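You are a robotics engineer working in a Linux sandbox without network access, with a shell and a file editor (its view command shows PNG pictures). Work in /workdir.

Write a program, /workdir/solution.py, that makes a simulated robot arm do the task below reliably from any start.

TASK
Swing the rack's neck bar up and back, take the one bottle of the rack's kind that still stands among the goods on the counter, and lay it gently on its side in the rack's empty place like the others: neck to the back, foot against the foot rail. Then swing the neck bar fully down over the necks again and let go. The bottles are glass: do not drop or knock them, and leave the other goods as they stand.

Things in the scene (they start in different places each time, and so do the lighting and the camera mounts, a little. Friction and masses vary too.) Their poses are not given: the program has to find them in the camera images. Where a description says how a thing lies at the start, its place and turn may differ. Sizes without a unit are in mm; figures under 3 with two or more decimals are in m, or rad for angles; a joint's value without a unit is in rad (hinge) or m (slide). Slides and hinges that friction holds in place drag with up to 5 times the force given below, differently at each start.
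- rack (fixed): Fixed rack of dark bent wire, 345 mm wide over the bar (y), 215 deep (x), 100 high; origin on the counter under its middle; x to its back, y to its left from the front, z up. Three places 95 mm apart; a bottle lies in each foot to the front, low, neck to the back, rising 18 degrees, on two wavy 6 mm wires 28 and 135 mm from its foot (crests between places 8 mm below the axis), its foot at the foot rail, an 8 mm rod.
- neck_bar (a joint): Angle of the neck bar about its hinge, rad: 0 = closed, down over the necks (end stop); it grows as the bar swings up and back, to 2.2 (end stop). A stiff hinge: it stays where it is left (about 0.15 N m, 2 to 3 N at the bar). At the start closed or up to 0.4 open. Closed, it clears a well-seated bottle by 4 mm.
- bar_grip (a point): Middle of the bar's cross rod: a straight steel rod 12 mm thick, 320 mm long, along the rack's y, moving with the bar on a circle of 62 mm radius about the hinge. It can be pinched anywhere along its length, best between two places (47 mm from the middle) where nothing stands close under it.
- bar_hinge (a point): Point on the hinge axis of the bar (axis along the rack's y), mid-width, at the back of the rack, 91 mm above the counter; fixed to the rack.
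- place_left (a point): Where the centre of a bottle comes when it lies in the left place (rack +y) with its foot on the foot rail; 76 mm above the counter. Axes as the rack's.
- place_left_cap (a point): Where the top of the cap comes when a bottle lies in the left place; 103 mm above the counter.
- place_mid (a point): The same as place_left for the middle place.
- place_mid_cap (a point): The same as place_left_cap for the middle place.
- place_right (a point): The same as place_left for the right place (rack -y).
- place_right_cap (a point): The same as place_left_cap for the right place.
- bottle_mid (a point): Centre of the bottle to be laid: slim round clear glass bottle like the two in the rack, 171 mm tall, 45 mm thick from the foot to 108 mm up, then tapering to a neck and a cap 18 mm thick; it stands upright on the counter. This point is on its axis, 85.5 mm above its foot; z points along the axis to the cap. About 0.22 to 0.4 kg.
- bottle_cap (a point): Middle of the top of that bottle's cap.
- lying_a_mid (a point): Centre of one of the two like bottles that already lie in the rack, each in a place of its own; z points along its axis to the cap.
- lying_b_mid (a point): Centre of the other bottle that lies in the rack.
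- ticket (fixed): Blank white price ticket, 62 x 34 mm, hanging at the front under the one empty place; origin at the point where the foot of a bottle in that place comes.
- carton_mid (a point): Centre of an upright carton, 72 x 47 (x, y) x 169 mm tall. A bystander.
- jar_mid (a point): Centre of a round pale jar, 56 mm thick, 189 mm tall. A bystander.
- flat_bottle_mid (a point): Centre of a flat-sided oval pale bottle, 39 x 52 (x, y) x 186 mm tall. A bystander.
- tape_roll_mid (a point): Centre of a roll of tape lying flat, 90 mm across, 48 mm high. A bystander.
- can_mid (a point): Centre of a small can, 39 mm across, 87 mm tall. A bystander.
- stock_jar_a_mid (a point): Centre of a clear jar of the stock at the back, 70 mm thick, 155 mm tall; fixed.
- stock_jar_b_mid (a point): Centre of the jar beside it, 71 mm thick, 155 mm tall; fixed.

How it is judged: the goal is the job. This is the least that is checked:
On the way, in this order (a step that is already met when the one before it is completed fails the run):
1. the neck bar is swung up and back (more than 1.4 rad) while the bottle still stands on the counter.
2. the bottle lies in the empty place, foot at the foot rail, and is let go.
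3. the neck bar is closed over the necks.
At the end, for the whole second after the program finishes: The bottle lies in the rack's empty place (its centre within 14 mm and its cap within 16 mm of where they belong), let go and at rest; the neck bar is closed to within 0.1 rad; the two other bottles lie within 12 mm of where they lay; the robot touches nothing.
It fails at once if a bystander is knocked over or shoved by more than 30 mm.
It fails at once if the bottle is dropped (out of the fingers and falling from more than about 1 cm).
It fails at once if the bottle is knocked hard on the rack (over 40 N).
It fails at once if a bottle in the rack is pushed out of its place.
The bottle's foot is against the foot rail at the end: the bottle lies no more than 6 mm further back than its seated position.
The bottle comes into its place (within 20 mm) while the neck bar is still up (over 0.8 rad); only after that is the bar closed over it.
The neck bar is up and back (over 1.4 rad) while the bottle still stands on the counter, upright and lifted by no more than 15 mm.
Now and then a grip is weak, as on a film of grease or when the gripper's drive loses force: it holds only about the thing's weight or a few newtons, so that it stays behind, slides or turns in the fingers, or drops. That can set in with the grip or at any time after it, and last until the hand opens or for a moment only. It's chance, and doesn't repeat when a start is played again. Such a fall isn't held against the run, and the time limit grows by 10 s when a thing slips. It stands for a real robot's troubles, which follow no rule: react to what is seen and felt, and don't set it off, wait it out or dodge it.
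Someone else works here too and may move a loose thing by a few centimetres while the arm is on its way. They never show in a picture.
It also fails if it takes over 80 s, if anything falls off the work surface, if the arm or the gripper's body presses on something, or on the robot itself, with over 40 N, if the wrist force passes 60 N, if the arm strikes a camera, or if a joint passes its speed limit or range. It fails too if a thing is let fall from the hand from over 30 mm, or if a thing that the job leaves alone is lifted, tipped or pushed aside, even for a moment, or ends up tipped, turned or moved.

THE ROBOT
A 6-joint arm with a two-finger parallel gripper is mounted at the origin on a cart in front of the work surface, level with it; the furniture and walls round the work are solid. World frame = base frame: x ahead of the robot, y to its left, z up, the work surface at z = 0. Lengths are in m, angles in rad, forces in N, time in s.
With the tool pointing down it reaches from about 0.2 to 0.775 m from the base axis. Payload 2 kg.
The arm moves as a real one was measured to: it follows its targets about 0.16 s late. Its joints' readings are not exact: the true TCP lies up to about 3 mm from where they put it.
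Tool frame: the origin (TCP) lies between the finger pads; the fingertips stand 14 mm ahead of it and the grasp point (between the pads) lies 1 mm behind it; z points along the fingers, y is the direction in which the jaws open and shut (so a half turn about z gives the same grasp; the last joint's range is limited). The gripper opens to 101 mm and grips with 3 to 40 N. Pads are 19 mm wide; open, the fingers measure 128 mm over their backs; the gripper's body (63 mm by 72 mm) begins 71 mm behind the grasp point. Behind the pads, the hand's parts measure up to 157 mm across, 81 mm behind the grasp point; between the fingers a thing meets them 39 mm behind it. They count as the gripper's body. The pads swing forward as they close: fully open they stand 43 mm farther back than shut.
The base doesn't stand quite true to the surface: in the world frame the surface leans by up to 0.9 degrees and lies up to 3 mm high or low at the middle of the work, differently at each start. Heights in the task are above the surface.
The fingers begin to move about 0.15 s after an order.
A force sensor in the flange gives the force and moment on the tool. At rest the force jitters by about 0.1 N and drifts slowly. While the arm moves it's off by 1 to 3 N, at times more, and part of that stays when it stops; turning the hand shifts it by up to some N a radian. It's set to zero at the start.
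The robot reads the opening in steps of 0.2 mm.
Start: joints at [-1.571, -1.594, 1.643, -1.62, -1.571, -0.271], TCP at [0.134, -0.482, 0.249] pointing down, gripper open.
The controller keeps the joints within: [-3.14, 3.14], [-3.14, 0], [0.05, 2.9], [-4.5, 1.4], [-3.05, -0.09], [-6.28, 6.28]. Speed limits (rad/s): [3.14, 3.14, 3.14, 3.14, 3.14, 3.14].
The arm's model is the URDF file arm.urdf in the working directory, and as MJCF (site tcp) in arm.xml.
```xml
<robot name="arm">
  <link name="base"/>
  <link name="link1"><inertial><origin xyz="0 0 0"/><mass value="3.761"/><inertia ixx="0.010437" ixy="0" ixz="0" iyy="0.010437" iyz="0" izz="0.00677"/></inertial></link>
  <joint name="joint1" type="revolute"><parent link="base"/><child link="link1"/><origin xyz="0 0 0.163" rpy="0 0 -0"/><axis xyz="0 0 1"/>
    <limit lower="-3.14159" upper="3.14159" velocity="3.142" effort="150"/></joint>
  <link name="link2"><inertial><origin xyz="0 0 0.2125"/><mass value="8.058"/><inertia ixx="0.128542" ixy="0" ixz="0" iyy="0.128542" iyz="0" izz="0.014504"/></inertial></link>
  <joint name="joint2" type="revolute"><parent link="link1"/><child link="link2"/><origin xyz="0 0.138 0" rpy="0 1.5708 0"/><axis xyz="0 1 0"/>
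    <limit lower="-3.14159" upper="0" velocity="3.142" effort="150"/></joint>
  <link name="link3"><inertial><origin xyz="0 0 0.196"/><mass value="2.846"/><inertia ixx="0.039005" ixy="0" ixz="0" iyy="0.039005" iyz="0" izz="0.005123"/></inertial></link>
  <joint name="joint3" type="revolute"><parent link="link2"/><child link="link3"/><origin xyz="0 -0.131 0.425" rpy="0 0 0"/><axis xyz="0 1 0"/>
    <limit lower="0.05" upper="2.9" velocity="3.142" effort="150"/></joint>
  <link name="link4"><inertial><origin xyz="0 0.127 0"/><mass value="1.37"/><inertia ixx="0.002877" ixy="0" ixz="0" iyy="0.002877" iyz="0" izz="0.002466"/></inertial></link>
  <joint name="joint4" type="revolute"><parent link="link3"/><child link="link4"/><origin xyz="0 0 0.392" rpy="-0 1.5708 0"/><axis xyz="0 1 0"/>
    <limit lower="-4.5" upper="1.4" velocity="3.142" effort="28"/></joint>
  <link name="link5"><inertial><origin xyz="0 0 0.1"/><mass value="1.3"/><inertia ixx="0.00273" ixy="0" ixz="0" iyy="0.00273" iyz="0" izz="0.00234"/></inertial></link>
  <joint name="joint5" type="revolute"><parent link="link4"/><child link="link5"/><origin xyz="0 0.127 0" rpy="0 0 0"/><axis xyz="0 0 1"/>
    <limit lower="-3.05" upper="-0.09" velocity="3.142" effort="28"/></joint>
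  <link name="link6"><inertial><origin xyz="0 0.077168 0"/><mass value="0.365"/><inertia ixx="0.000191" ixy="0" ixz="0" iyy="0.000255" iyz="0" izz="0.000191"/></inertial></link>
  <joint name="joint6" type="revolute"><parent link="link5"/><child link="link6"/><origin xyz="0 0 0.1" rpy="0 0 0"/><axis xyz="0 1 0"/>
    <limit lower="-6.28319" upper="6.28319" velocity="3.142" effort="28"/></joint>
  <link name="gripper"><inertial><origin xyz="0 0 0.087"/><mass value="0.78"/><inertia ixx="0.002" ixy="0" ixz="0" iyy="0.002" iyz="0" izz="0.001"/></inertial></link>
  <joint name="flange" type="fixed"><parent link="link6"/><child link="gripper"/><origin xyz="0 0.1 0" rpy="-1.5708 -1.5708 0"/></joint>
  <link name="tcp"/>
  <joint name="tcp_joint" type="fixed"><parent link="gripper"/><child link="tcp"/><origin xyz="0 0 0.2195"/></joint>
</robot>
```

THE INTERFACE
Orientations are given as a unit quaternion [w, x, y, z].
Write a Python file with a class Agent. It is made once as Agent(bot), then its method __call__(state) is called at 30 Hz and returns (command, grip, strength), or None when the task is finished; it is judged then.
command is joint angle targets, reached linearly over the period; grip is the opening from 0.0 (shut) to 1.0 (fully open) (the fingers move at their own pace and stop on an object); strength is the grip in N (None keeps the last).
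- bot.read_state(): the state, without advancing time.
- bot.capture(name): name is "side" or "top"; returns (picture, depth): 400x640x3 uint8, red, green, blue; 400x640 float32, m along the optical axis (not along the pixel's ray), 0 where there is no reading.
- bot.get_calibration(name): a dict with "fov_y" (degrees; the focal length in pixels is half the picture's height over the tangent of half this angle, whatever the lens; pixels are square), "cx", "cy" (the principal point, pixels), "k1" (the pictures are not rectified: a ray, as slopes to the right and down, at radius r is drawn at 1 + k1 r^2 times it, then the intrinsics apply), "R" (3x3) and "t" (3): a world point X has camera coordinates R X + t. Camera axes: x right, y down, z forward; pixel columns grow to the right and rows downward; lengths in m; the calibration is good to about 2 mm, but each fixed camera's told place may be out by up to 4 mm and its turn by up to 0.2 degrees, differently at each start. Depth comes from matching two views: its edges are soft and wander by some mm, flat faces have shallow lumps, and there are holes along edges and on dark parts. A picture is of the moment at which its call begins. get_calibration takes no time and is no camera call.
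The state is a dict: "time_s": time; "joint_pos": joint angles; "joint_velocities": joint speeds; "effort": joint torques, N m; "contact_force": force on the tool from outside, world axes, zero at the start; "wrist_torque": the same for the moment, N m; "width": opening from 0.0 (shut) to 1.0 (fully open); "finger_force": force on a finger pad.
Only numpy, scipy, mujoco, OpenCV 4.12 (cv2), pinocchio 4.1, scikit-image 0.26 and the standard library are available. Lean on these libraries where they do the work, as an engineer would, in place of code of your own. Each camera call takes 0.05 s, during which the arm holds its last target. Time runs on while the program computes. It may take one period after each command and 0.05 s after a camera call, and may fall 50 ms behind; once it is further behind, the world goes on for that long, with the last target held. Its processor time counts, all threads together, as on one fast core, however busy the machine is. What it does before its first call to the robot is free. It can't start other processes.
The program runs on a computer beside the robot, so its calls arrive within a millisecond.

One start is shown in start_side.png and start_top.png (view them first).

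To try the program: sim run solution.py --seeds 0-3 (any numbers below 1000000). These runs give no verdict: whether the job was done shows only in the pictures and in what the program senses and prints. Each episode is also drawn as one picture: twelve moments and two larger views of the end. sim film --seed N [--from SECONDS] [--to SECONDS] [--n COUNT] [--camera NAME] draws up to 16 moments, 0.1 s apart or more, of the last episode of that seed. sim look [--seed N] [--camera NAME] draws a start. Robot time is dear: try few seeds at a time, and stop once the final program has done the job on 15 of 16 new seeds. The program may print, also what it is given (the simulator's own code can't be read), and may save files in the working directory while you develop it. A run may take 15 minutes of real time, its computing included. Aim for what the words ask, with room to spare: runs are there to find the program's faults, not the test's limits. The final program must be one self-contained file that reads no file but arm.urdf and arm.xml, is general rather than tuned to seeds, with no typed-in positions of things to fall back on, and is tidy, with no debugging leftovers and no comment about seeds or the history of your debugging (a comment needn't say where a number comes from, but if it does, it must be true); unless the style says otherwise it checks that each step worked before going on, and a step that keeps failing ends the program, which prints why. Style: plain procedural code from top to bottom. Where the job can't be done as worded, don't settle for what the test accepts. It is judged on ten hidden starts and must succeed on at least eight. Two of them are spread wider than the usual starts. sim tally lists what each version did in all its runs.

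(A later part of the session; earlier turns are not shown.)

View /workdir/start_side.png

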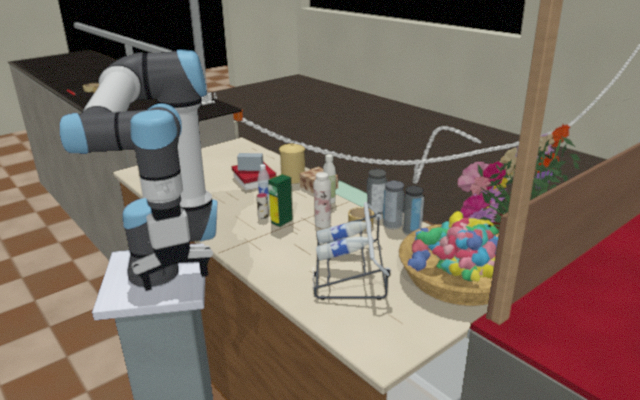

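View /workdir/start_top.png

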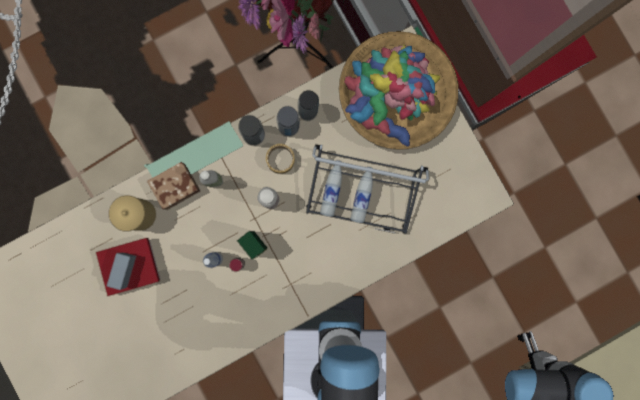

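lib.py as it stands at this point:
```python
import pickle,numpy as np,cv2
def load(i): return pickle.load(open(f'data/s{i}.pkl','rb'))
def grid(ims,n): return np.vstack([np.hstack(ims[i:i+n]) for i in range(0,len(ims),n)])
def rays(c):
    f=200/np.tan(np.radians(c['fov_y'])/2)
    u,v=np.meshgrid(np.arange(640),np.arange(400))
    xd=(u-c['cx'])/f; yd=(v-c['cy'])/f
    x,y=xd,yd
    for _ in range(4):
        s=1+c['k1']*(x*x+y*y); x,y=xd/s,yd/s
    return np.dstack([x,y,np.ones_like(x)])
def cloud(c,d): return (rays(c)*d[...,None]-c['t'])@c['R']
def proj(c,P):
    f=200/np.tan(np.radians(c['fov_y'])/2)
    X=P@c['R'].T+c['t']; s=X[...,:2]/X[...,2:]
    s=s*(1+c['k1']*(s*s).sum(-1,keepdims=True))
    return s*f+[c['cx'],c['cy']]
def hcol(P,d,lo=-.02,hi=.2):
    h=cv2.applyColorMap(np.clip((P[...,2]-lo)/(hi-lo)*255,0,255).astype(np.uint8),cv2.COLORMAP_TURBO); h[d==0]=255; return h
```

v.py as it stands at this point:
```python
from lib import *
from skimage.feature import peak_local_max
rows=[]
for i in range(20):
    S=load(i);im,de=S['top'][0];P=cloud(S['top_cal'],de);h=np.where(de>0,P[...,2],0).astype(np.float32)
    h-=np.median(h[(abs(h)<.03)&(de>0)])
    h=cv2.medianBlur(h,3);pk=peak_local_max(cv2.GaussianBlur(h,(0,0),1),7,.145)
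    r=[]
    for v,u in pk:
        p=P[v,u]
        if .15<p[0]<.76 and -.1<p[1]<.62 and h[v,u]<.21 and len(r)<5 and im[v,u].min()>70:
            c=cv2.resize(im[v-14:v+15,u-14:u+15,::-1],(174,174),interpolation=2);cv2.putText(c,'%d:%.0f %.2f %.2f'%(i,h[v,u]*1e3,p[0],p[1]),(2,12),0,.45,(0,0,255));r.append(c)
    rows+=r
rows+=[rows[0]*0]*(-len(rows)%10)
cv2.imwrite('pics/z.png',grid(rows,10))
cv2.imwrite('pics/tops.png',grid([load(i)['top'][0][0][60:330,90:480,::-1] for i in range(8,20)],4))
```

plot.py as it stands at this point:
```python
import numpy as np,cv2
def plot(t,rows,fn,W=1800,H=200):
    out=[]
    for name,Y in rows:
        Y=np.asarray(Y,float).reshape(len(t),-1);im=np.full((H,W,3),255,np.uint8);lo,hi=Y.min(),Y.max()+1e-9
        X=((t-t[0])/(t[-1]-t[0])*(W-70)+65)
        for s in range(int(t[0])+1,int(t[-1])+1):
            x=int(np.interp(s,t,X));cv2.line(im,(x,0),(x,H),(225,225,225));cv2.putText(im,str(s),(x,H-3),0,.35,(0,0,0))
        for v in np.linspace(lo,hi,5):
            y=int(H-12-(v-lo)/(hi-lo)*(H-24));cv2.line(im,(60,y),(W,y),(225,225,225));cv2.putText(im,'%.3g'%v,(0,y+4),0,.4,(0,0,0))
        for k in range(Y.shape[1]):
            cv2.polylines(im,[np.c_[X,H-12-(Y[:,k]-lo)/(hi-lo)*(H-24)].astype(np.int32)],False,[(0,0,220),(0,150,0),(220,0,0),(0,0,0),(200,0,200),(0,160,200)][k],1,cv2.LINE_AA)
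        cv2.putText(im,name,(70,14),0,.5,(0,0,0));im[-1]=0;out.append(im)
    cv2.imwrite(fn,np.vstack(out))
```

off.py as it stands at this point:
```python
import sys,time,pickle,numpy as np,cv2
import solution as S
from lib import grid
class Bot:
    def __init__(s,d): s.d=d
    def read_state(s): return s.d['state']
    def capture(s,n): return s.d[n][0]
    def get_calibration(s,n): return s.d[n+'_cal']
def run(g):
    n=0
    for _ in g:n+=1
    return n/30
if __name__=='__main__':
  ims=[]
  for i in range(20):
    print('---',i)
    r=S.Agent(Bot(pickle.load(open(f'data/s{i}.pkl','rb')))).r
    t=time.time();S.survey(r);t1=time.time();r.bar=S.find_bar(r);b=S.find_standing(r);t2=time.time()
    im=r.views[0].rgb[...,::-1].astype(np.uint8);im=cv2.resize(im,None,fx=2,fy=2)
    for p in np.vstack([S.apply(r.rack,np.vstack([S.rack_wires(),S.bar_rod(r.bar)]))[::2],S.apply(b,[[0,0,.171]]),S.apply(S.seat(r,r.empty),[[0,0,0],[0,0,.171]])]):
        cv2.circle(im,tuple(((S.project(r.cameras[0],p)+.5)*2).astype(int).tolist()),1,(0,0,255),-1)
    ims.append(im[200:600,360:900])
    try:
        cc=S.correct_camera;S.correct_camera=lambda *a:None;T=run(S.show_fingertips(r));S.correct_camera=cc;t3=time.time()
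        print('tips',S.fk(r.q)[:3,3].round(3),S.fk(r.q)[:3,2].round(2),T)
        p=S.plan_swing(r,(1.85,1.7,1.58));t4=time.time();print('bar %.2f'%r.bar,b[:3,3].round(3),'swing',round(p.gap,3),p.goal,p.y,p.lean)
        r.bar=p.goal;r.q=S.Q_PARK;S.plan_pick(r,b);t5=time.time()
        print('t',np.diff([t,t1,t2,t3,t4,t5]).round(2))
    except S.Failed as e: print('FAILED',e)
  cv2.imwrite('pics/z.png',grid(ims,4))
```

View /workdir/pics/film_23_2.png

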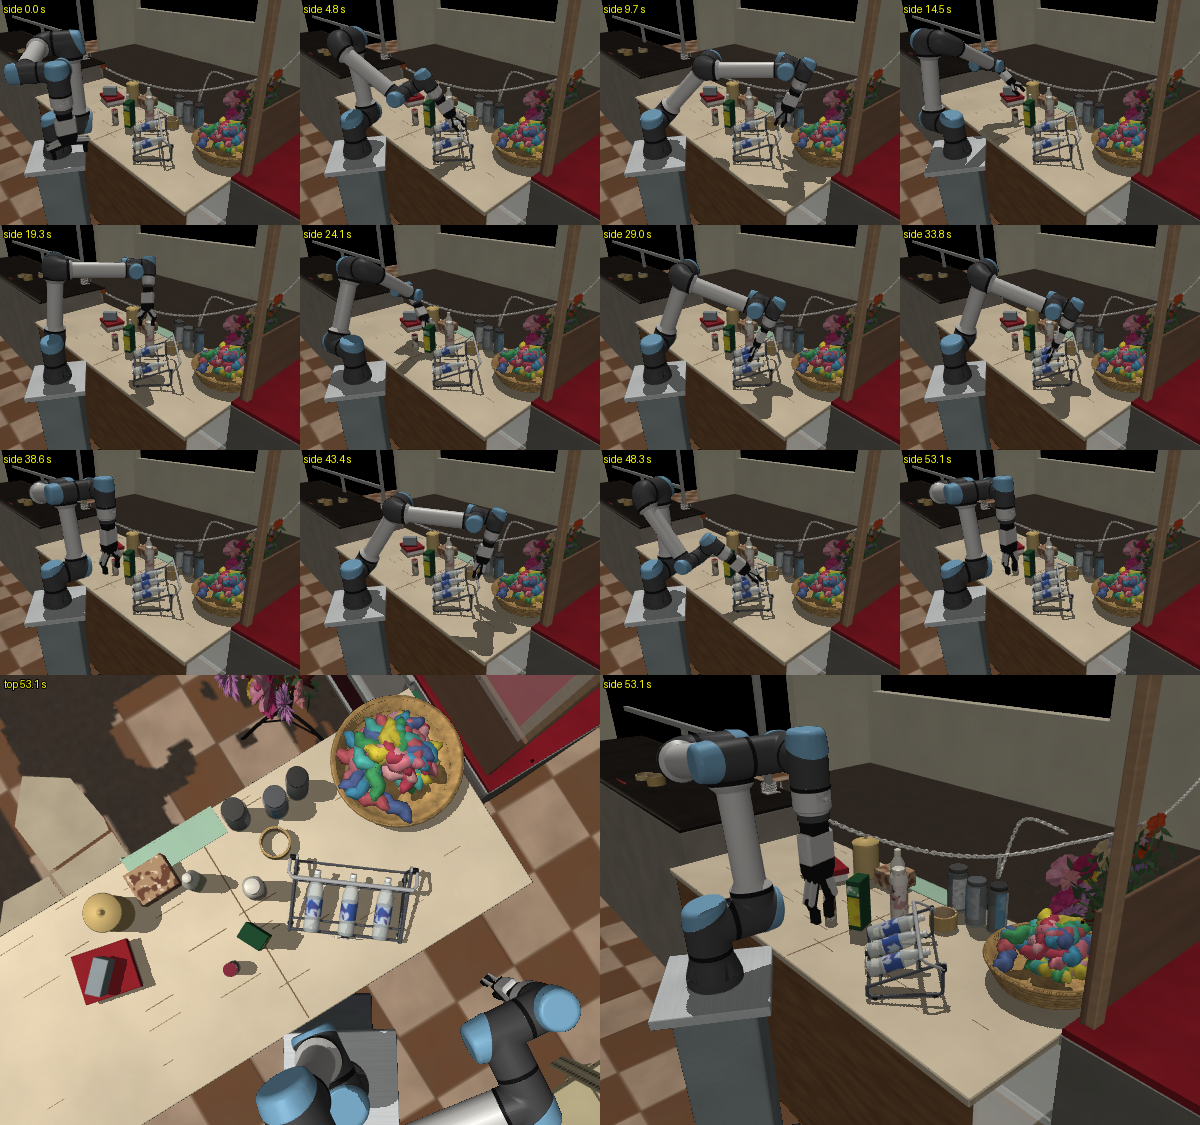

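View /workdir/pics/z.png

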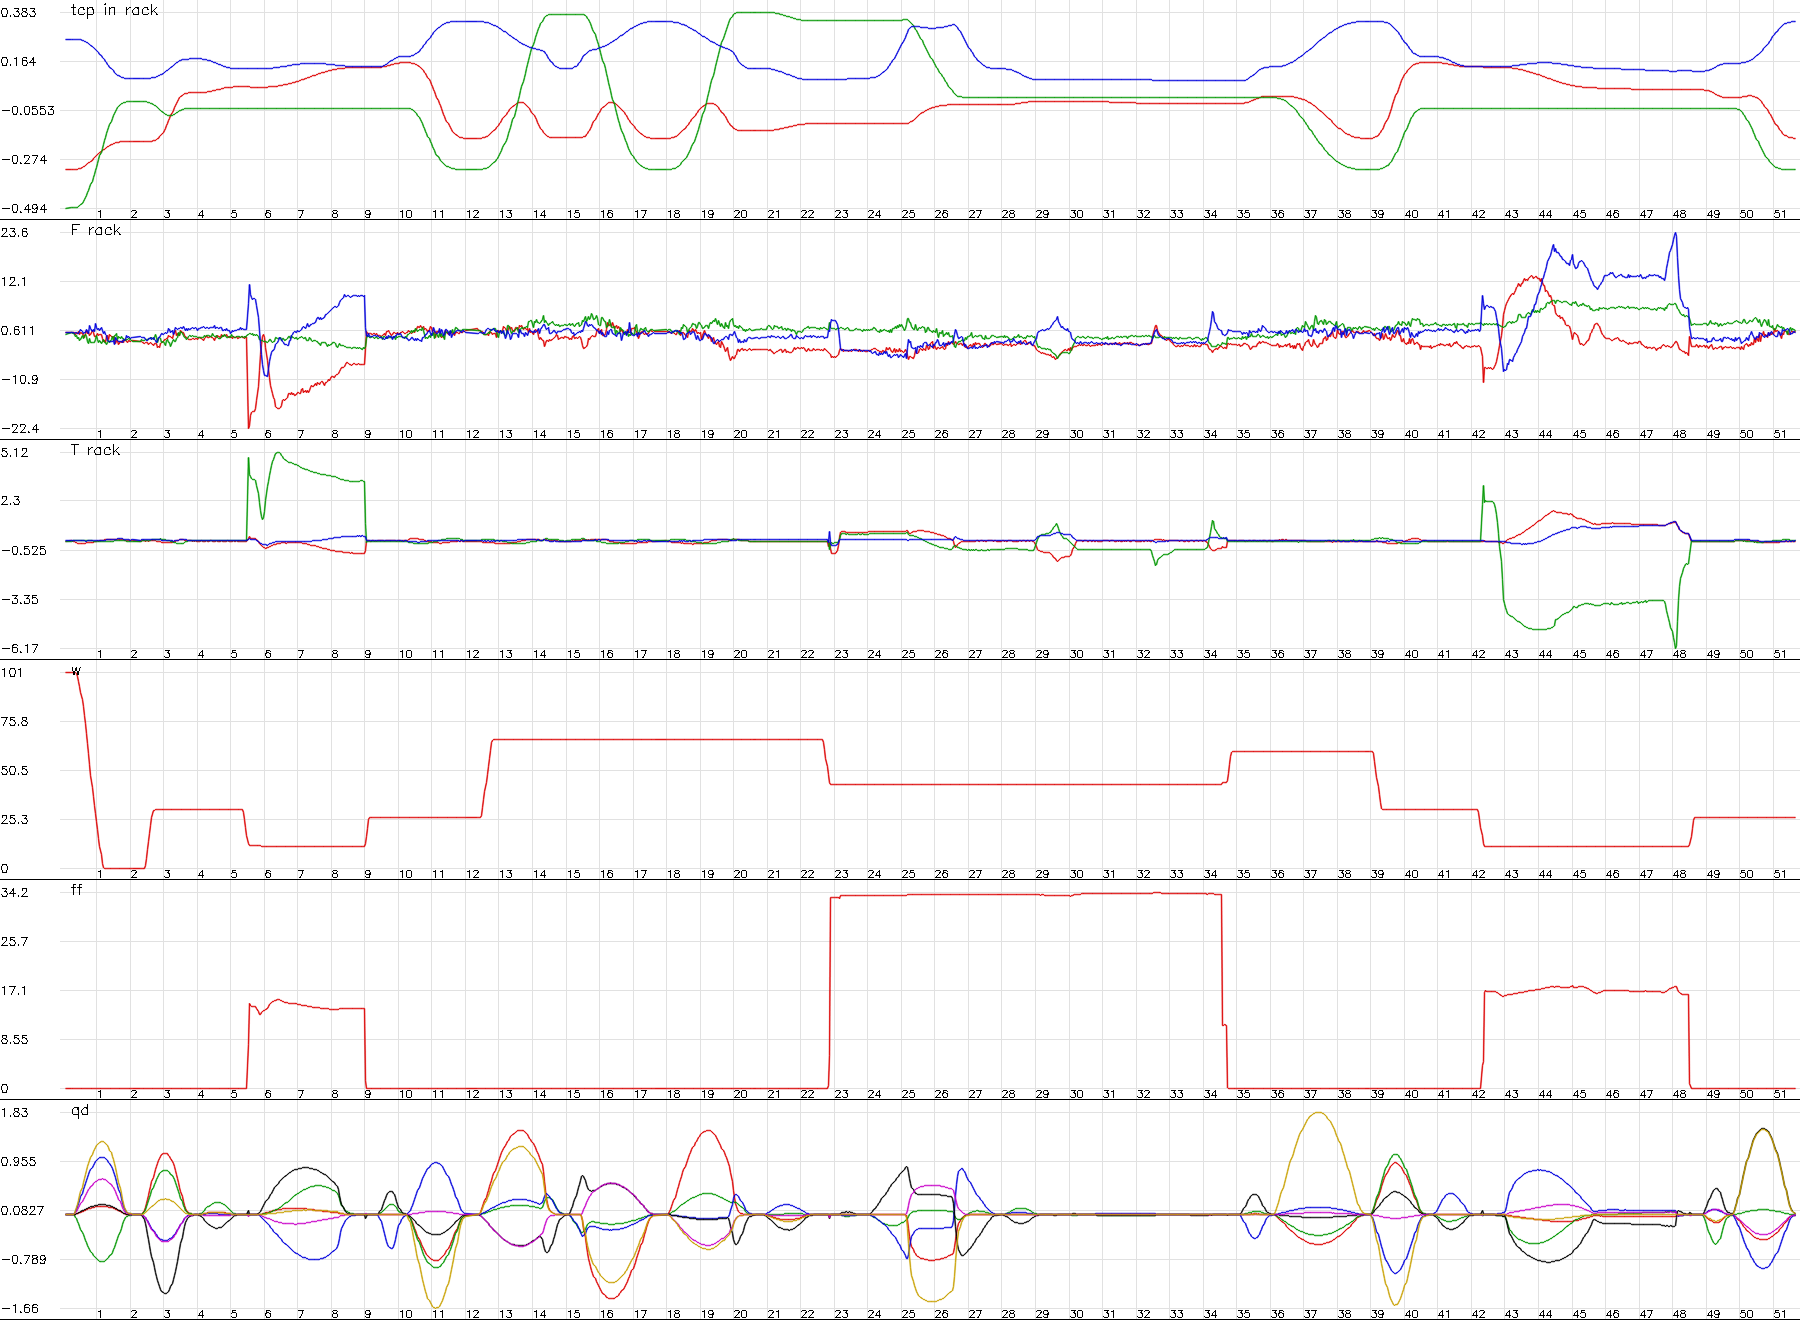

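```bash
cd /workdir; cat > rep.py <<'E'
import pickle,numpy as np,cv2,solution as S
from types import SimpleNamespace as N
from lib import grid
def load(seed):
    d=pickle.load(open(f'data/run{seed}.pkl','rb'))
    bot=N(get_calibration=lambda n:d['cal'][n]);cams=[S.make_camera(bot,n) for n in('top','side')]
    for c,k in zip(cams,d['cams']): vars(c).update(k)
    r=N(cameras=cams,**d['r']);V=[]
    for s in d['snaps']:
        r.bot=N(read_state=lambda:s['state'],capture=lambda n:(s['rgb'],s['depth']))
        v=S.snap(r,cams[s['name']=='side']);v.t=s['t'];v.state=s['state'];V.append(v)
    return r,V,d
def crop(v,P,c,h=20,k=10,col=(0,0,255)):
    c=S.project(v.cam,c).round().astype(int)-h
    im=np.pad(v.rgb,((200,200),(200,200),(0,0)))[c[1]+200:c[1]+2*h+200,c[0]+200:c[0]+2*h+200,::-1]
    im=cv2.resize((255*(im/255)**.7).astype(np.uint8),None,fx=k,fy=k,interpolation=2)
    for p in (S.project(v.cam,P)-c+.5)*k: cv2.circle(im,tuple(p.astype(int).tolist()),2 if k>5 else 1,col,-1)
    return im
E
cat > v.py <<'E'
from rep import *
ims=[]
for seed in (2,3):
    r,V,d=load(seed);print([v.t for v in V])
    C=np.array([[x, y, z] for z in (0.013, -0.016) for x in (-0.0095, 0.0095) for y in (-0.013, 0.013)])
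    for v in V[2:4]:
        T=S.fk(v.state['joint_pos']);ims.append(crop(v,S.apply(T,C),T[:3,3]))
for seed in (2,3):
    r,V,d=load(seed)
    for v in V[-2:]:
        P=np.vstack([S.apply(r.rack,np.vstack([S.rack_wires(),S.bar_rod(0)]))]+[S.apply(S.seat(r,y),[[0,0,0],[0,0,.171]]) for y in S.PLACES])
        ims.append(crop(v,P,r.rack[:3,3]+[0,0,.05],80,5))
cv2.imwrite('pics/z.png',np.vstack([np.hstack(ims[:4]),grid(ims[4:],2)]))
E
python3 v.py
```

View /workdir/pics/z.png

```text
[0.0583, 0.0583, 2.0667, 2.0667, 12.0167, 12.0167, 14.95, 17.6333, 17.6333, 20.55, 20.55, 27.85, 27.85, 38.8167, 38.8167, 51.65, 51.65]
[0.075, 0.075, 1.9167, 1.9167, 12.525, 12.525, 15.325, 17.875, 17.875, 20.7417, 20.7417, 27.0083, 27.0083, 37.2083, 37.2083, 49.8417, 49.8417]
```

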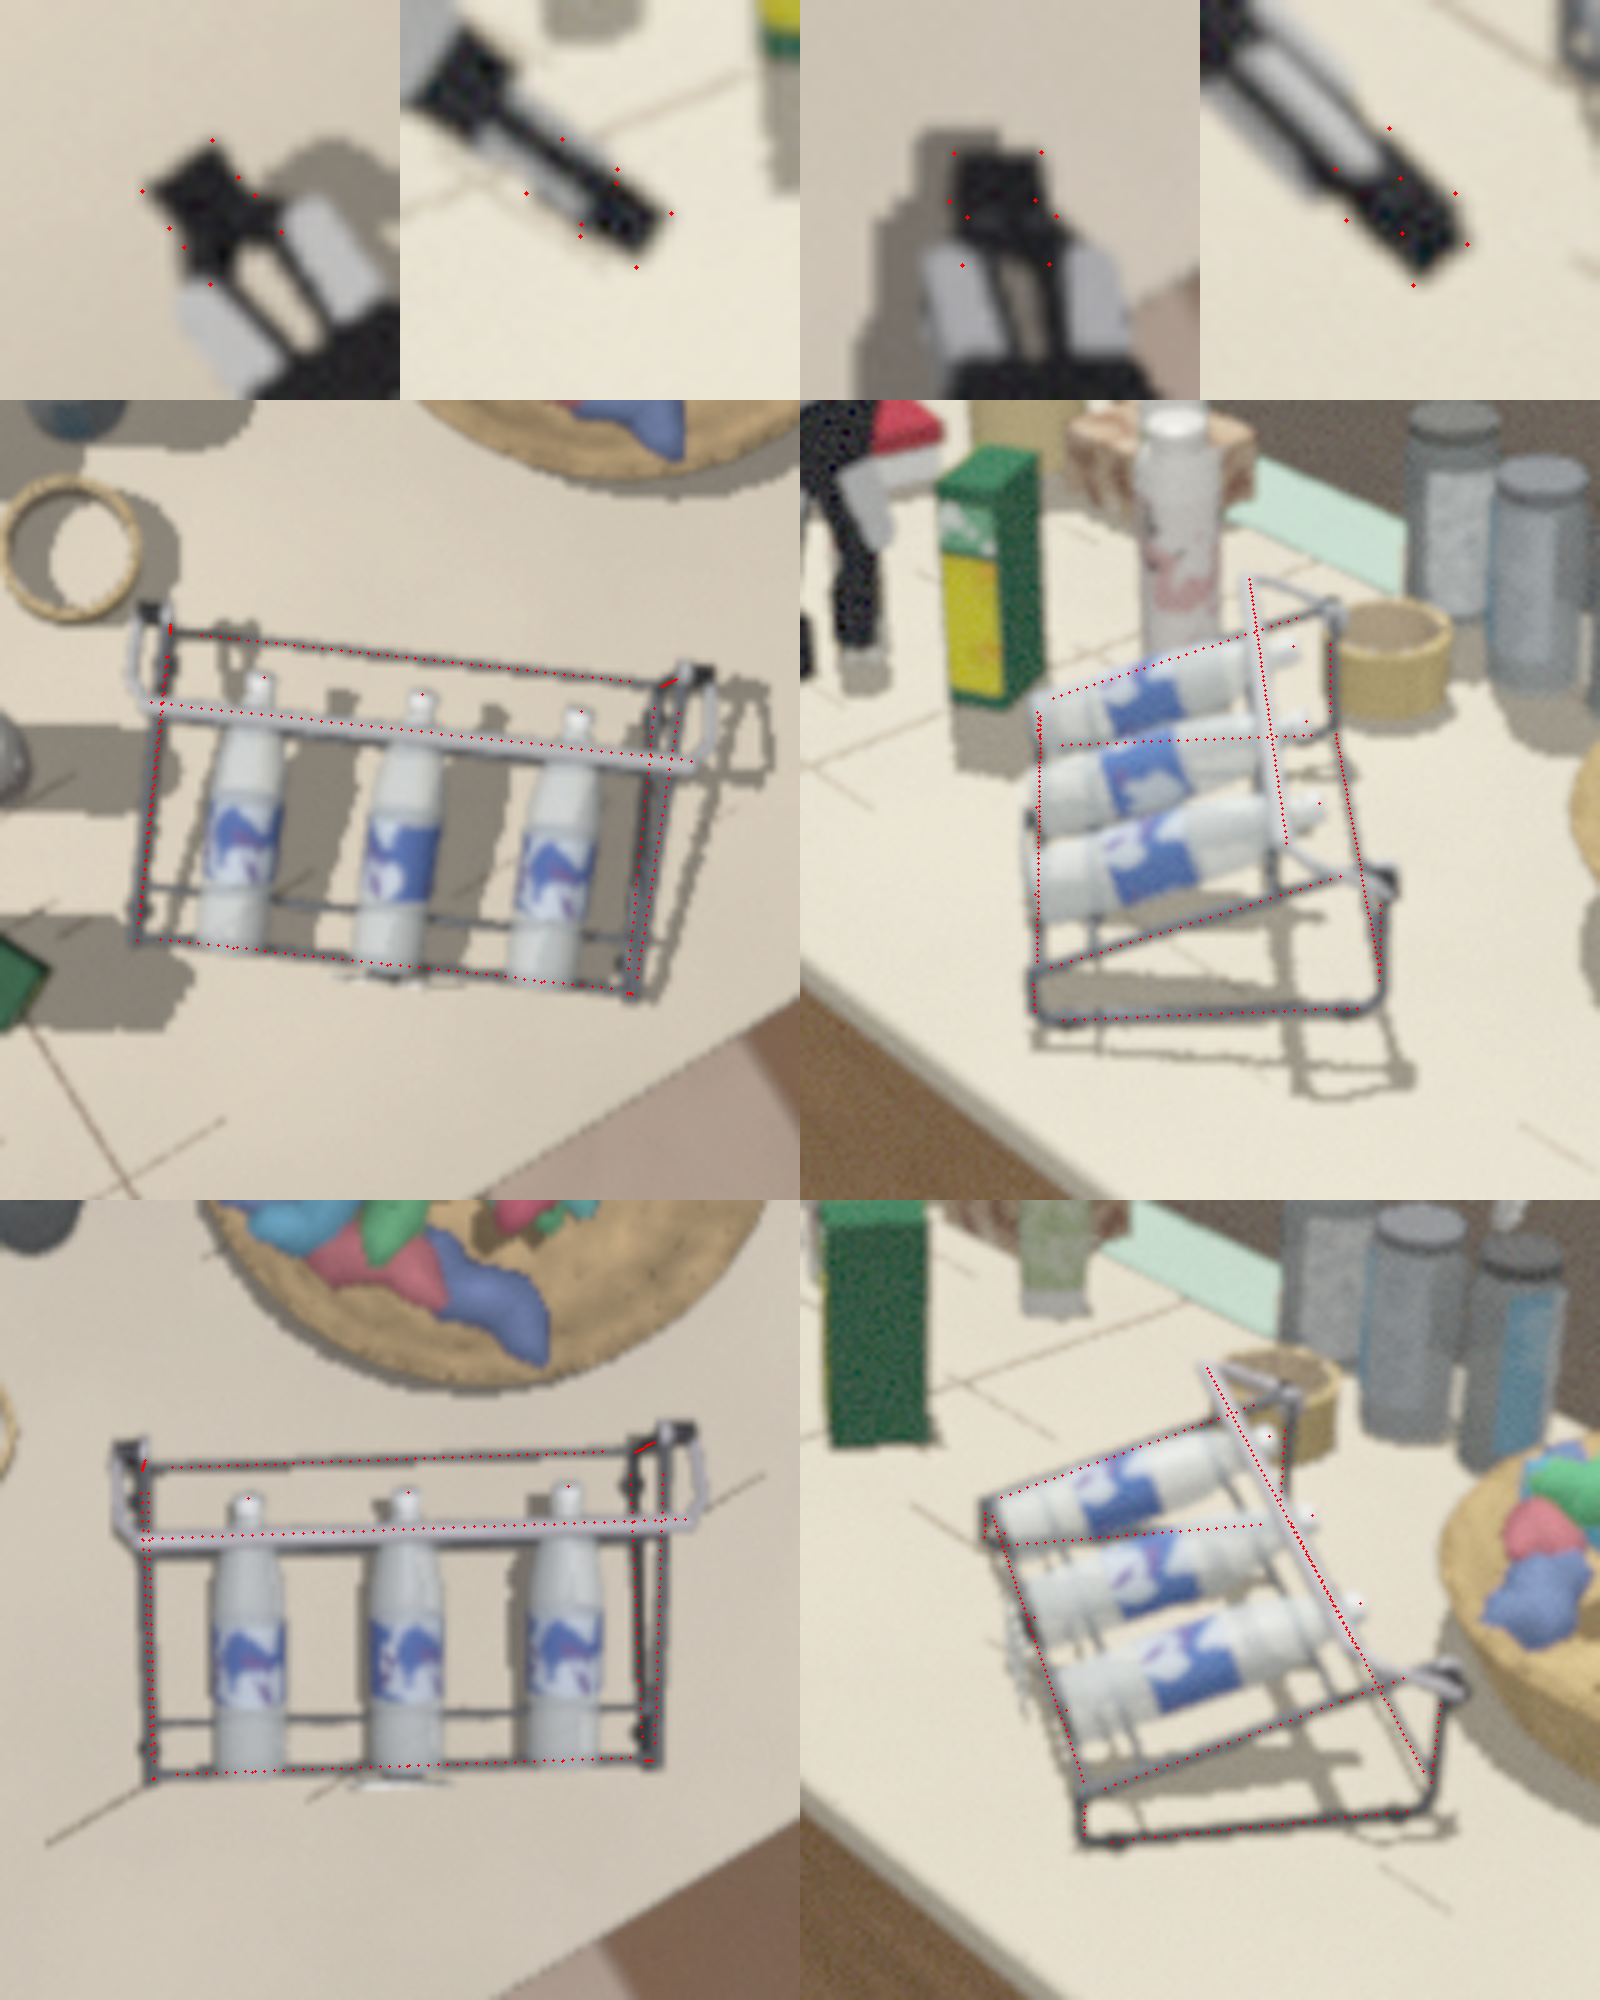

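```bash
cd /workdir; cat > pl2.py <<'E'
import sys,pickle,numpy as np,solution as S,cv2
from plot import plot
ims=[]
for a in sys.argv[1:]:
    seed,t0,t1=a.split(':')
    d=pickle.load(open(f'data/run{seed}.pkl','rb'));log=[l for l in d['log'] if float(t0)<=l[0]['time_s']<=float(t1)]
    A=lambda k:np.array([s[0][k] for s in log]);t=A('time_s');T=np.array([S.fk(q) for q in A('joint_pos')]);R=d['r']['rack']@S.pose(pitch=-S.SLOPE)
    tq=A('wrist_torque')+S.HAND_MOMENT*np.cross(T[:,:3,2],S.UP);P=S.apply(np.linalg.inv(R),T[:,:3,3]);F=A('contact_force')
    C=S.apply(np.linalg.inv(R),np.array([S.fk(l[1][0])[:3,3] for l in log]))
    plot(t,[(seed+' tcp u,y,n',np.clip(np.c_[P-P[-1],C-P[-1]]*1e3,-20,20)),('F',(F-F[0])@R[:3,:3]),('T',(tq-tq[0])@R[:3,:3]),('w ff',np.c_[A('width')*101,A('finger_force')])],'pics/z.png',H=200)
    ims.append(cv2.imread('pics/z.png'))
cv2.imwrite('pics/z.png',np.vstack(ims))
E
python3 pl2.py 2:27.8:35 3:27:34.6
```

View /workdir/pics/z.png

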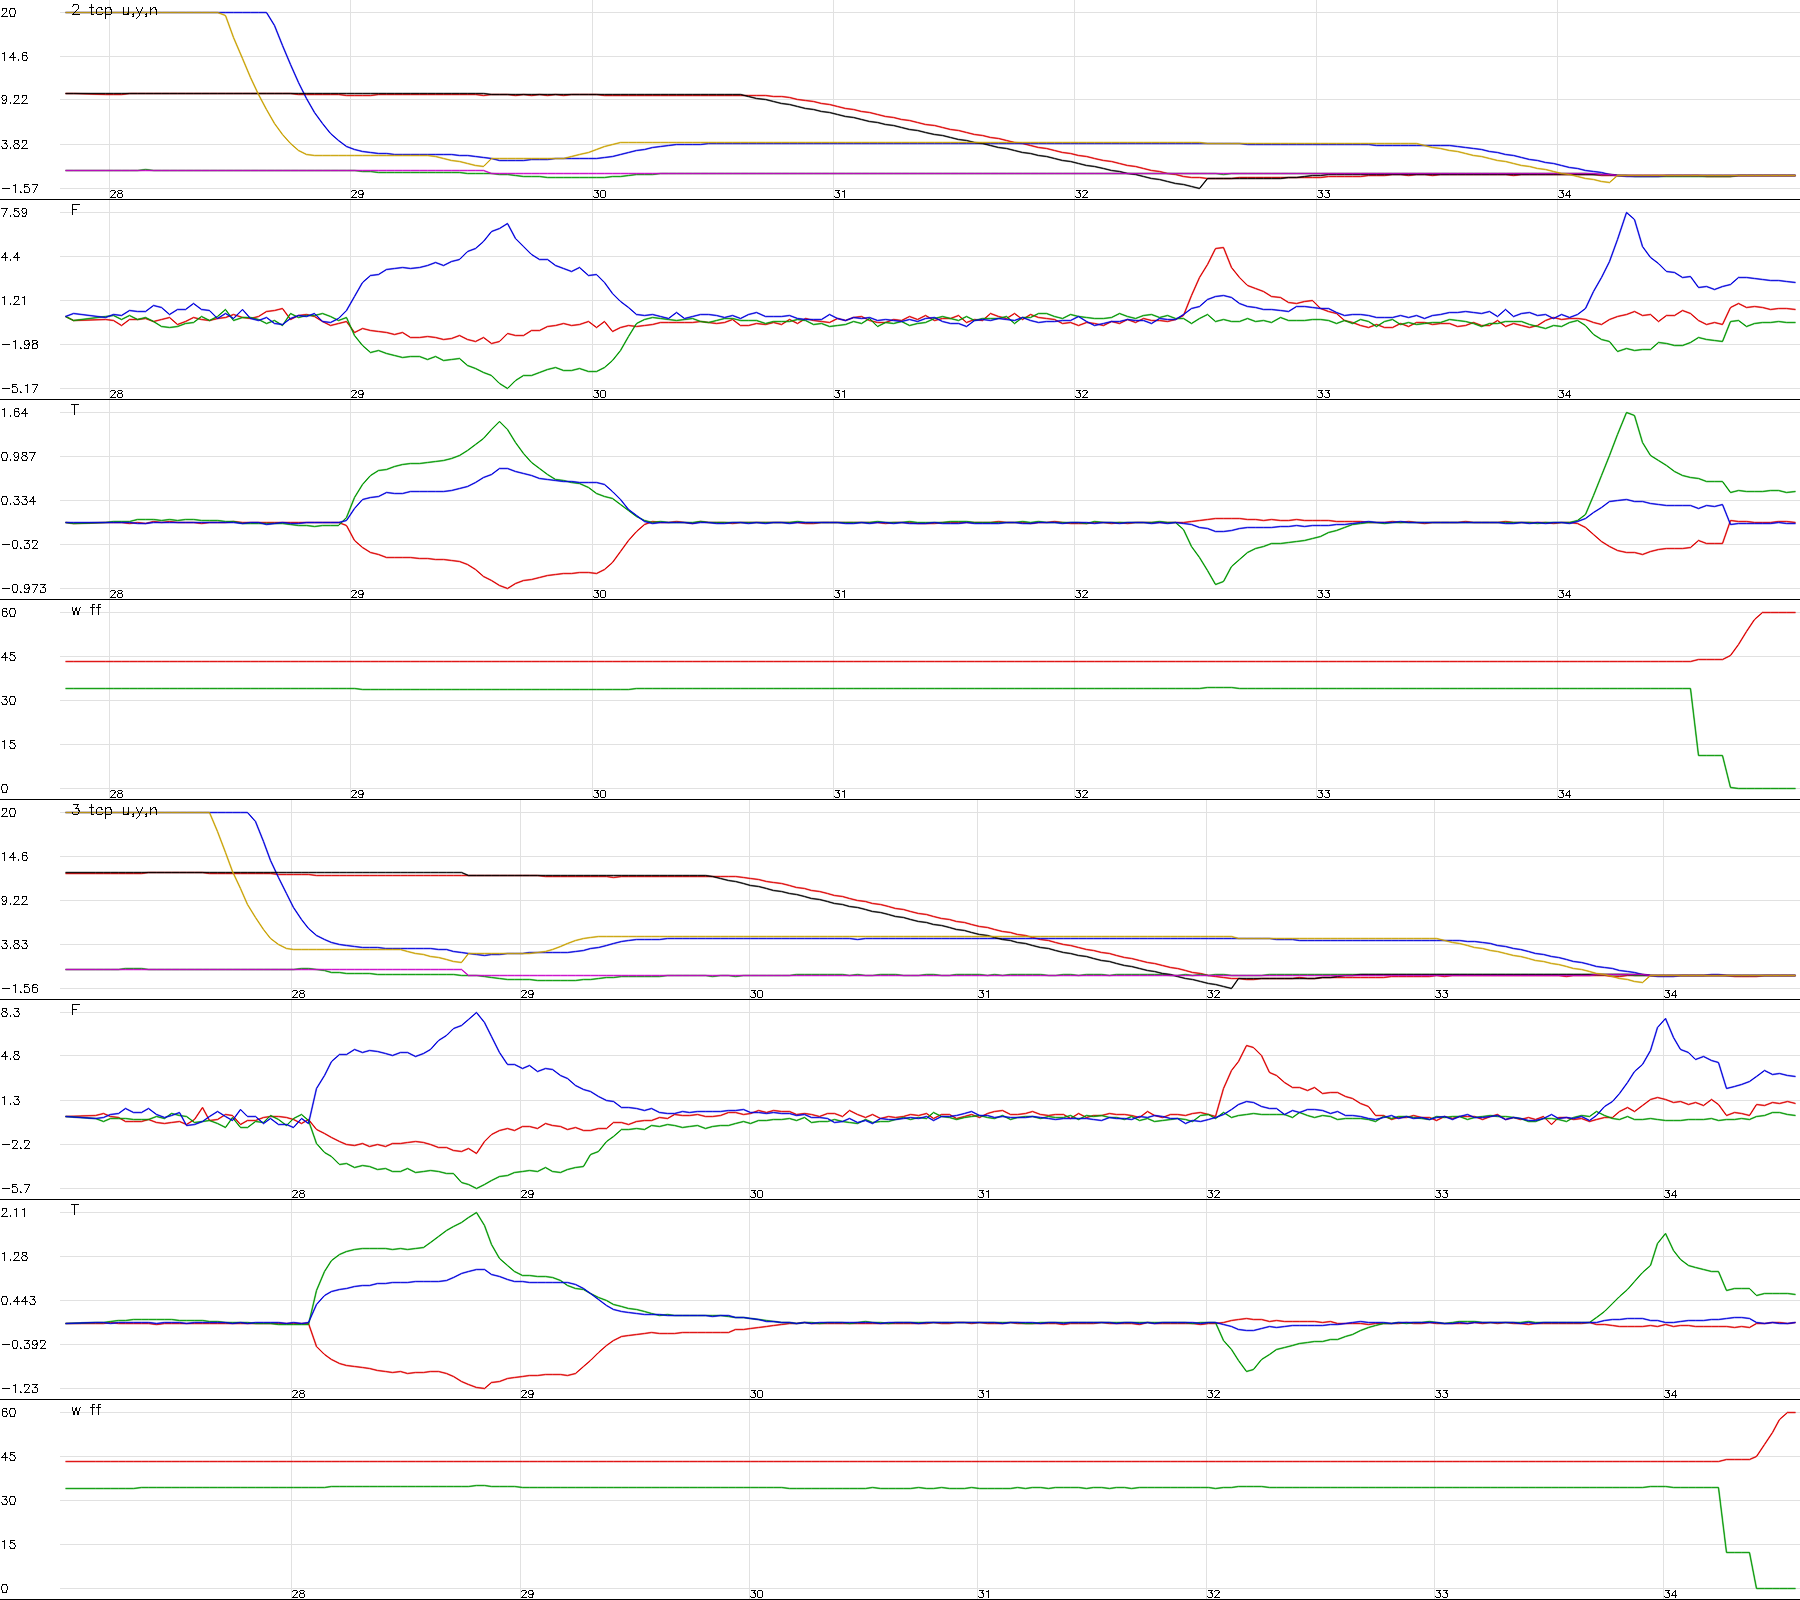

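```bash
cd /workdir; cat > v.py <<'E'
from rep import *
from lib import hcol
import off
ims=[]
for seed in (2,3):
    r,V,d=load(seed)
    for v in (V[-6],V[-5],V[-8],V[-7]):
        T=S.fk(v.state['joint_pos']);ims.append(crop(v,T[None,:3,3],T[:3,3],50,4))
    for v in (V[-6],V[-5],V[-8],V[-7]):
        T=S.fk(v.state['joint_pos']);v.rgb=hcol(S.cloud(v),v.depth,0,.3)[...,::-1].astype(float)*(1-.5*v.robot[...,None]);ims.append(crop(v,T[None,:3,3],T[:3,3],50,4))
    r.views=V[4:6];b=S.find_standing(r)
    for l in d['log']:
        if 14.2<l[0]['time_s']<14.4: p=S.fk(l[0]['joint_pos'])[:3,3]-b[:3,3]-[0,0,.0855];print(p.round(3),np.linalg.norm(p))
for i in (0,4,6,11,13,15,17,10):
    r=S.Agent(off.Bot(pickle.load(open(f'data/s{i}.pkl','rb')))).r;S.survey(r);v=r.views[0]
    v.rgb=np.dstack([np.clip((S.blueness(v)+.1)/.4,0,1)**1.43*255]*3);ims.append(crop(v,r.rack[None,:3,3],r.rack[:3,3],66,3));ims[-1]=cv2.resize(ims[-1],(400,400))
cv2.imwrite('pics/z.png',grid(ims,4))
E
python3 v.py
```

View /workdir/pics/z.png

```text
[ 0.004 -0.04   0.127] 0.13322207586451204
[-0.004 -0.027  0.126] 0.12925802412476206
[-0.012 -0.016  0.125] 0.1265451812840068
[-0.019 -0.006  0.123] 0.12417167524991671
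[-0.025  0.003  0.119] 0.12107817073348282
[-0.029  0.009  0.113] 0.11678738201747156
[ 0.033 -0.245  0.148] 0.28783828747312434
[ 0.033 -0.225  0.146] 0.2698877971615244
[ 0.033 -0.205  0.143] 0.2523975157506374
[ 0.032 -0.186  0.141] 0.23545876332674337
[ 0.03  -0.167  0.139] 0.21917068606269316
[ 0.028 -0.148  0.137] 0.2036981509835607
rack at (0.480, -0.024, 0.0015), yaw -23.5 deg, empty place at y = +0.095, match 0.30
rack at (0.536, 0.066, 0.0019), yaw 18.1 deg, empty place at y = -0.095, match 0.31
rack at (0.525, -0.023, 0.0058), yaw 20.0 deg, empty place at y = +0.000, match 0.29
rack at (0.512, -0.093, 0.0014), yaw -26.5 deg, empty place at y = -0.095, match 0.24
rack at (0.541, 0.018, 0.0005), yaw 13.1 deg, empty place at y = +0.095, match 0.28
rack at (0.488, -0.087, -0.0075), yaw 13.5 deg, empty place at y = +0.000, match 0.30
rack at (0.523, -0.003, -0.0051), yaw 8.1 deg, empty place at y = -0.095, match 0.32
rack at (0.565, -0.079, 0.0026), yaw -21.5 deg, empty place at y = +0.000, match 0.24
```

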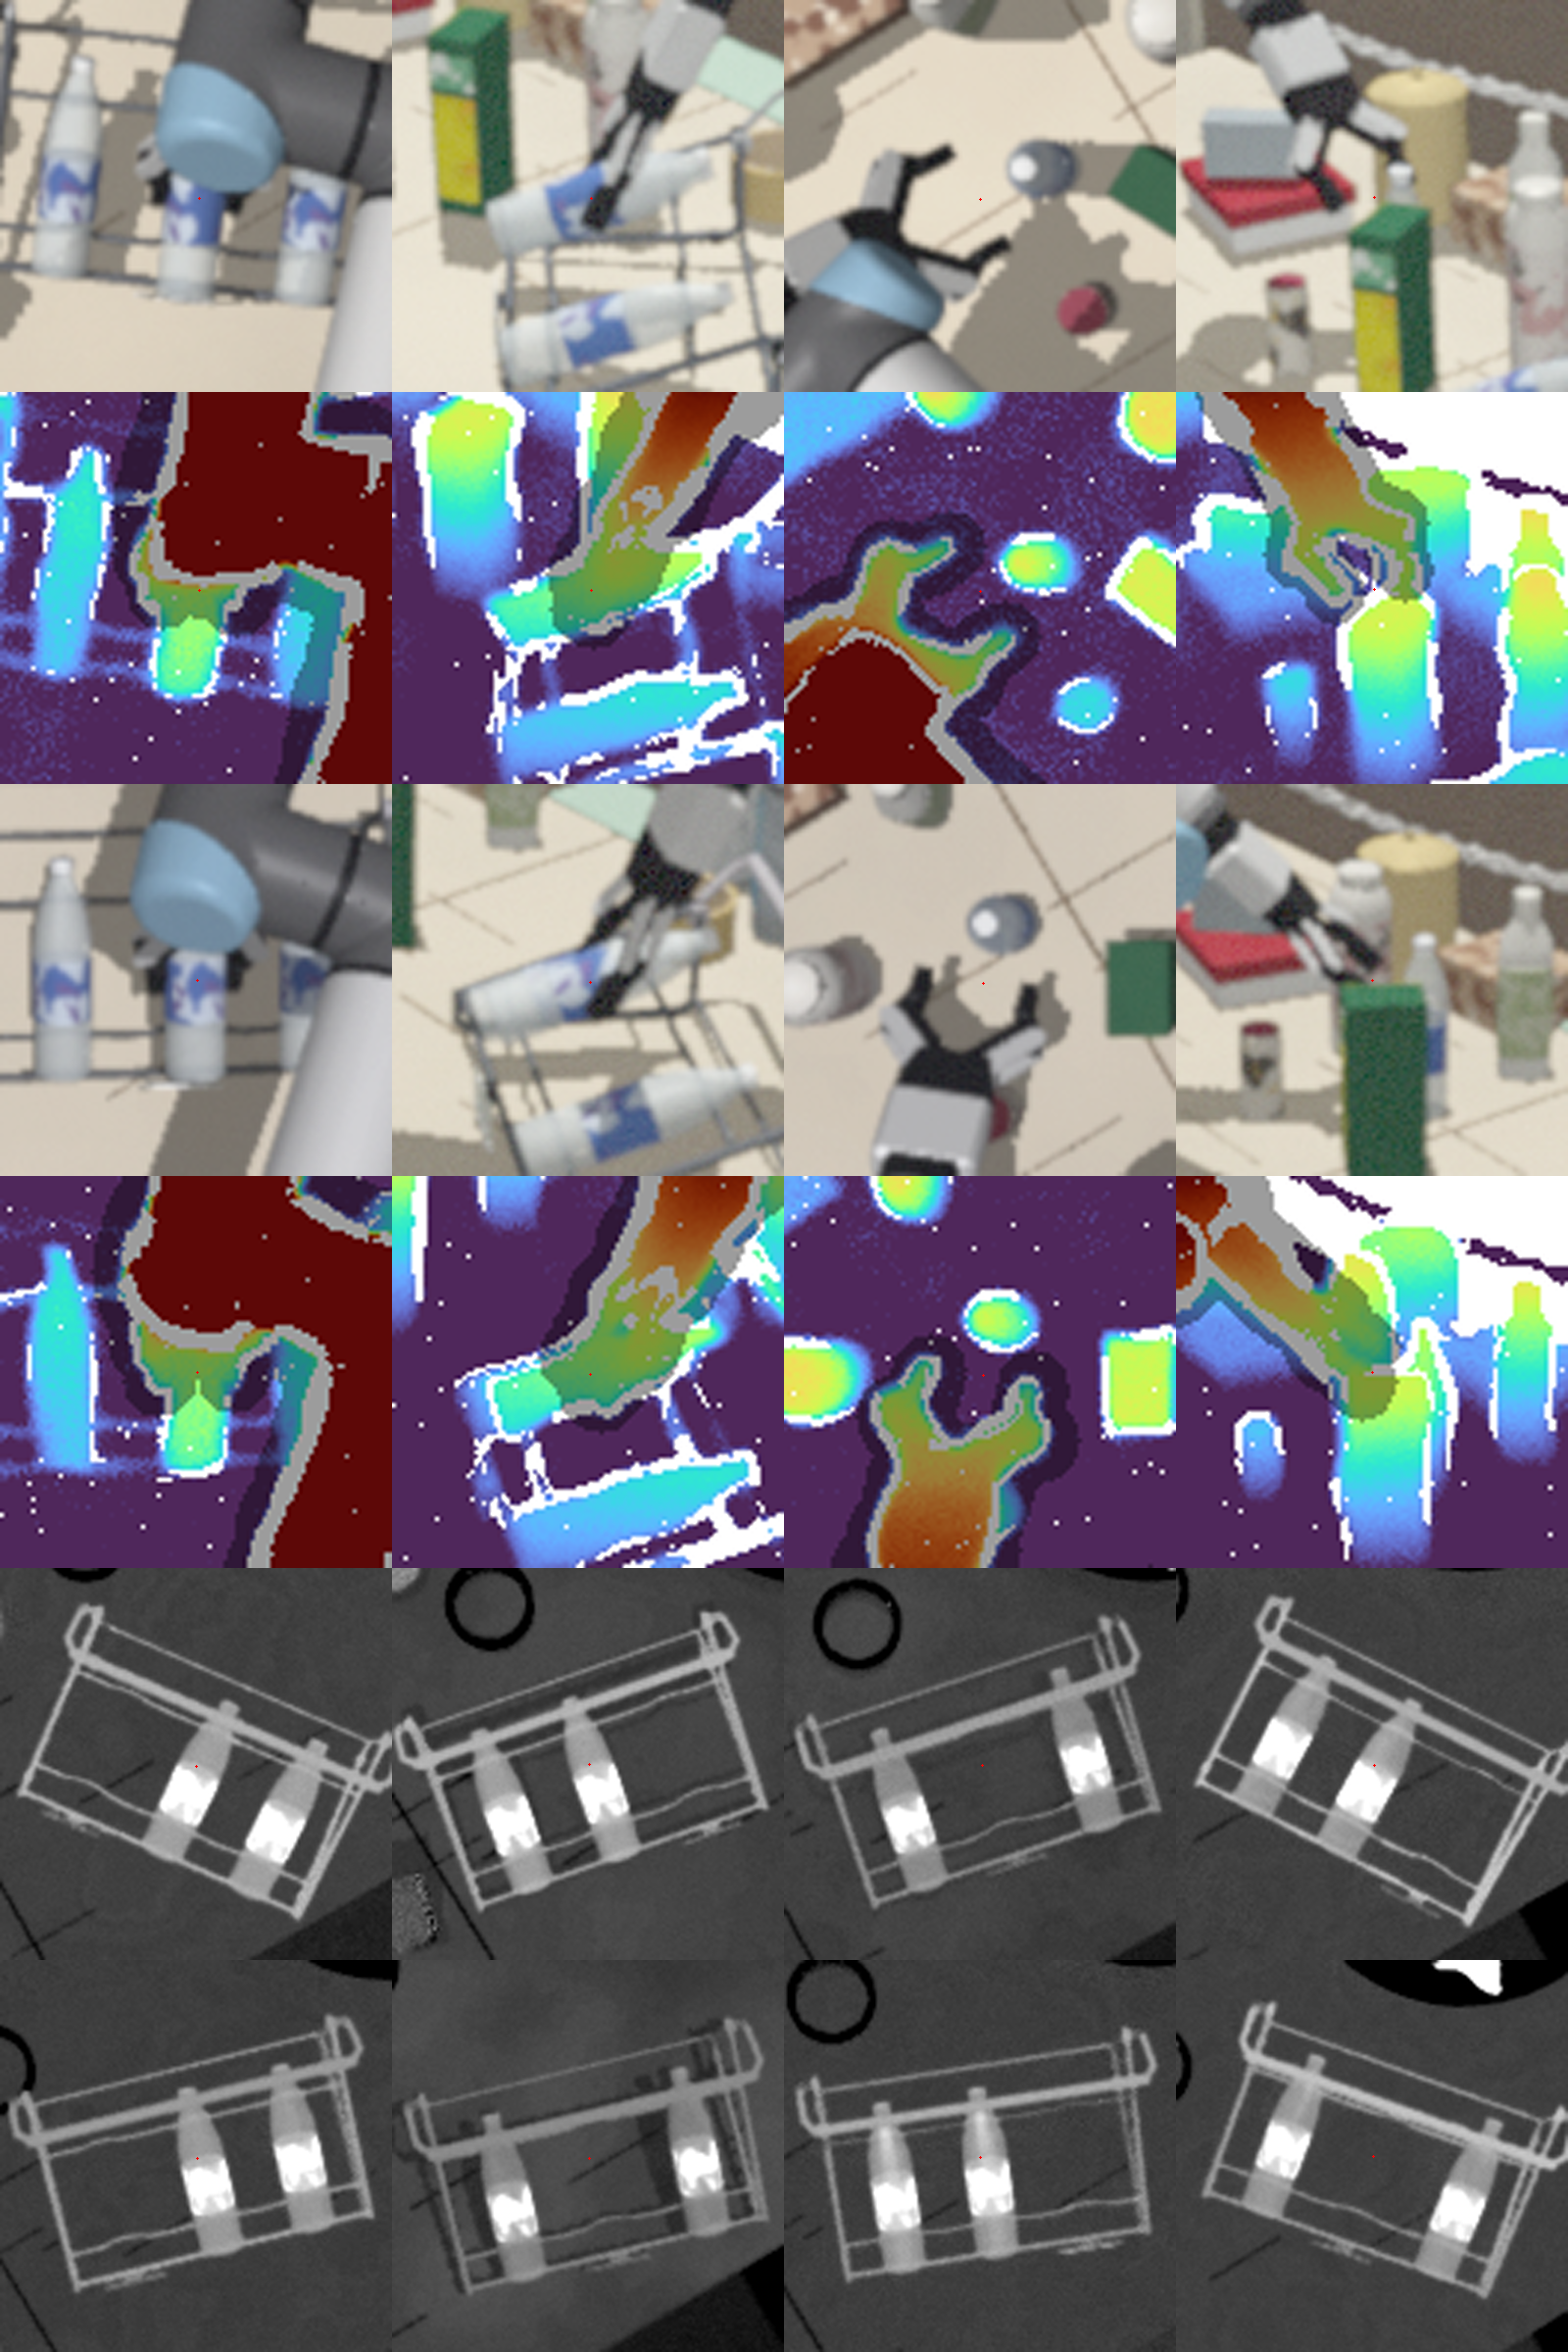

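```bash
cd /workdir; cat > v.py <<'E'
from rep import *
import off,io,contextlib
acc=[]
s,y=np.meshgrid(np.arange(-15,190,1.),np.arange(-30,30.1,.5))
for i in range(20):
    r=S.Agent(off.Bot(pickle.load(open(f'data/s{i}.pkl','rb')))).r
    with contextlib.redirect_stdout(io.StringIO()): S.survey(r)
    v=r.views[0]
    for p in S.PLACES:
        if p!=r.empty: acc.append(S.sample(S.blueness(v),S.project(v.cam,S.apply(S.seat(r,p),np.dstack([0*s,y,s])*1e-3))))
a=np.median(acc,0);np.set_printoptions(precision=2,suppress=True,linewidth=170)
for k in range(0,205,4): print(int(s[0,k]),a[40:80,k].mean().round(2),(a[:,k]>.07).sum()/4,end=' | ')
print(np.percentile([x[50:70,25:45].mean() for x in acc],[0,50,100]),np.percentile([x[40:80,65:95].min() for x in acc],[0,50,100]))
E
python3 v.py | sed 's/np.float32//g'
```

```text
-15 0.0 0.0 | -11 0.0 0.0 | -7 0.02 0.0 | -3 0.11 13.75 | 1 0.16 30.25 | 5 0.17 25.25 | 9 0.15 21.75 | 13 0.15 21.25 | 17 0.15 21.0 | 21 0.15 21.0 | 25 0.15 21.25 | 29 0.15 22.25 | 33 0.16 30.25 | 37 0.18 23.5 | 41 0.2 22.25 | 45 0.25 23.0 | 49 0.28 23.75 | 53 0.3 23.75 | 57 0.3 24.0 | 61 0.35 24.0 | 65 0.48 24.0 | 69 0.61 24.0 | 73 0.68 24.0 | 77 0.69 24.0 | 81 0.6 24.0 | 85 0.46 24.25 | 89 0.32 24.0 | 93 0.24 23.75 | 97 0.2 22.75 | 101 0.19 22.0 | 105 0.16 21.5 | 109 0.16 21.5 | 113 0.16 21.0 | 117 0.16 20.5 | 121 0.16 20.0 | 125 0.15 19.5 | 129 0.15 18.5 | 133 0.15 18.0 | 137 0.16 20.25 | 141 0.17 30.25 | 145 0.16 16.25 | 149 0.16 18.5 | 153 0.16 30.25 | 157 0.16 30.25 | 161 0.15 30.25 | 165 0.14 10.5 | 169 0.13 9.25 | 173 0.09 6.75 | 177 0.01 0.0 | 181 0.0 0.0 | 185 0.0 0.0 | 189 0.01 0.0 | [0.11 0.15 0.21] [0.17 0.25 0.26]
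```

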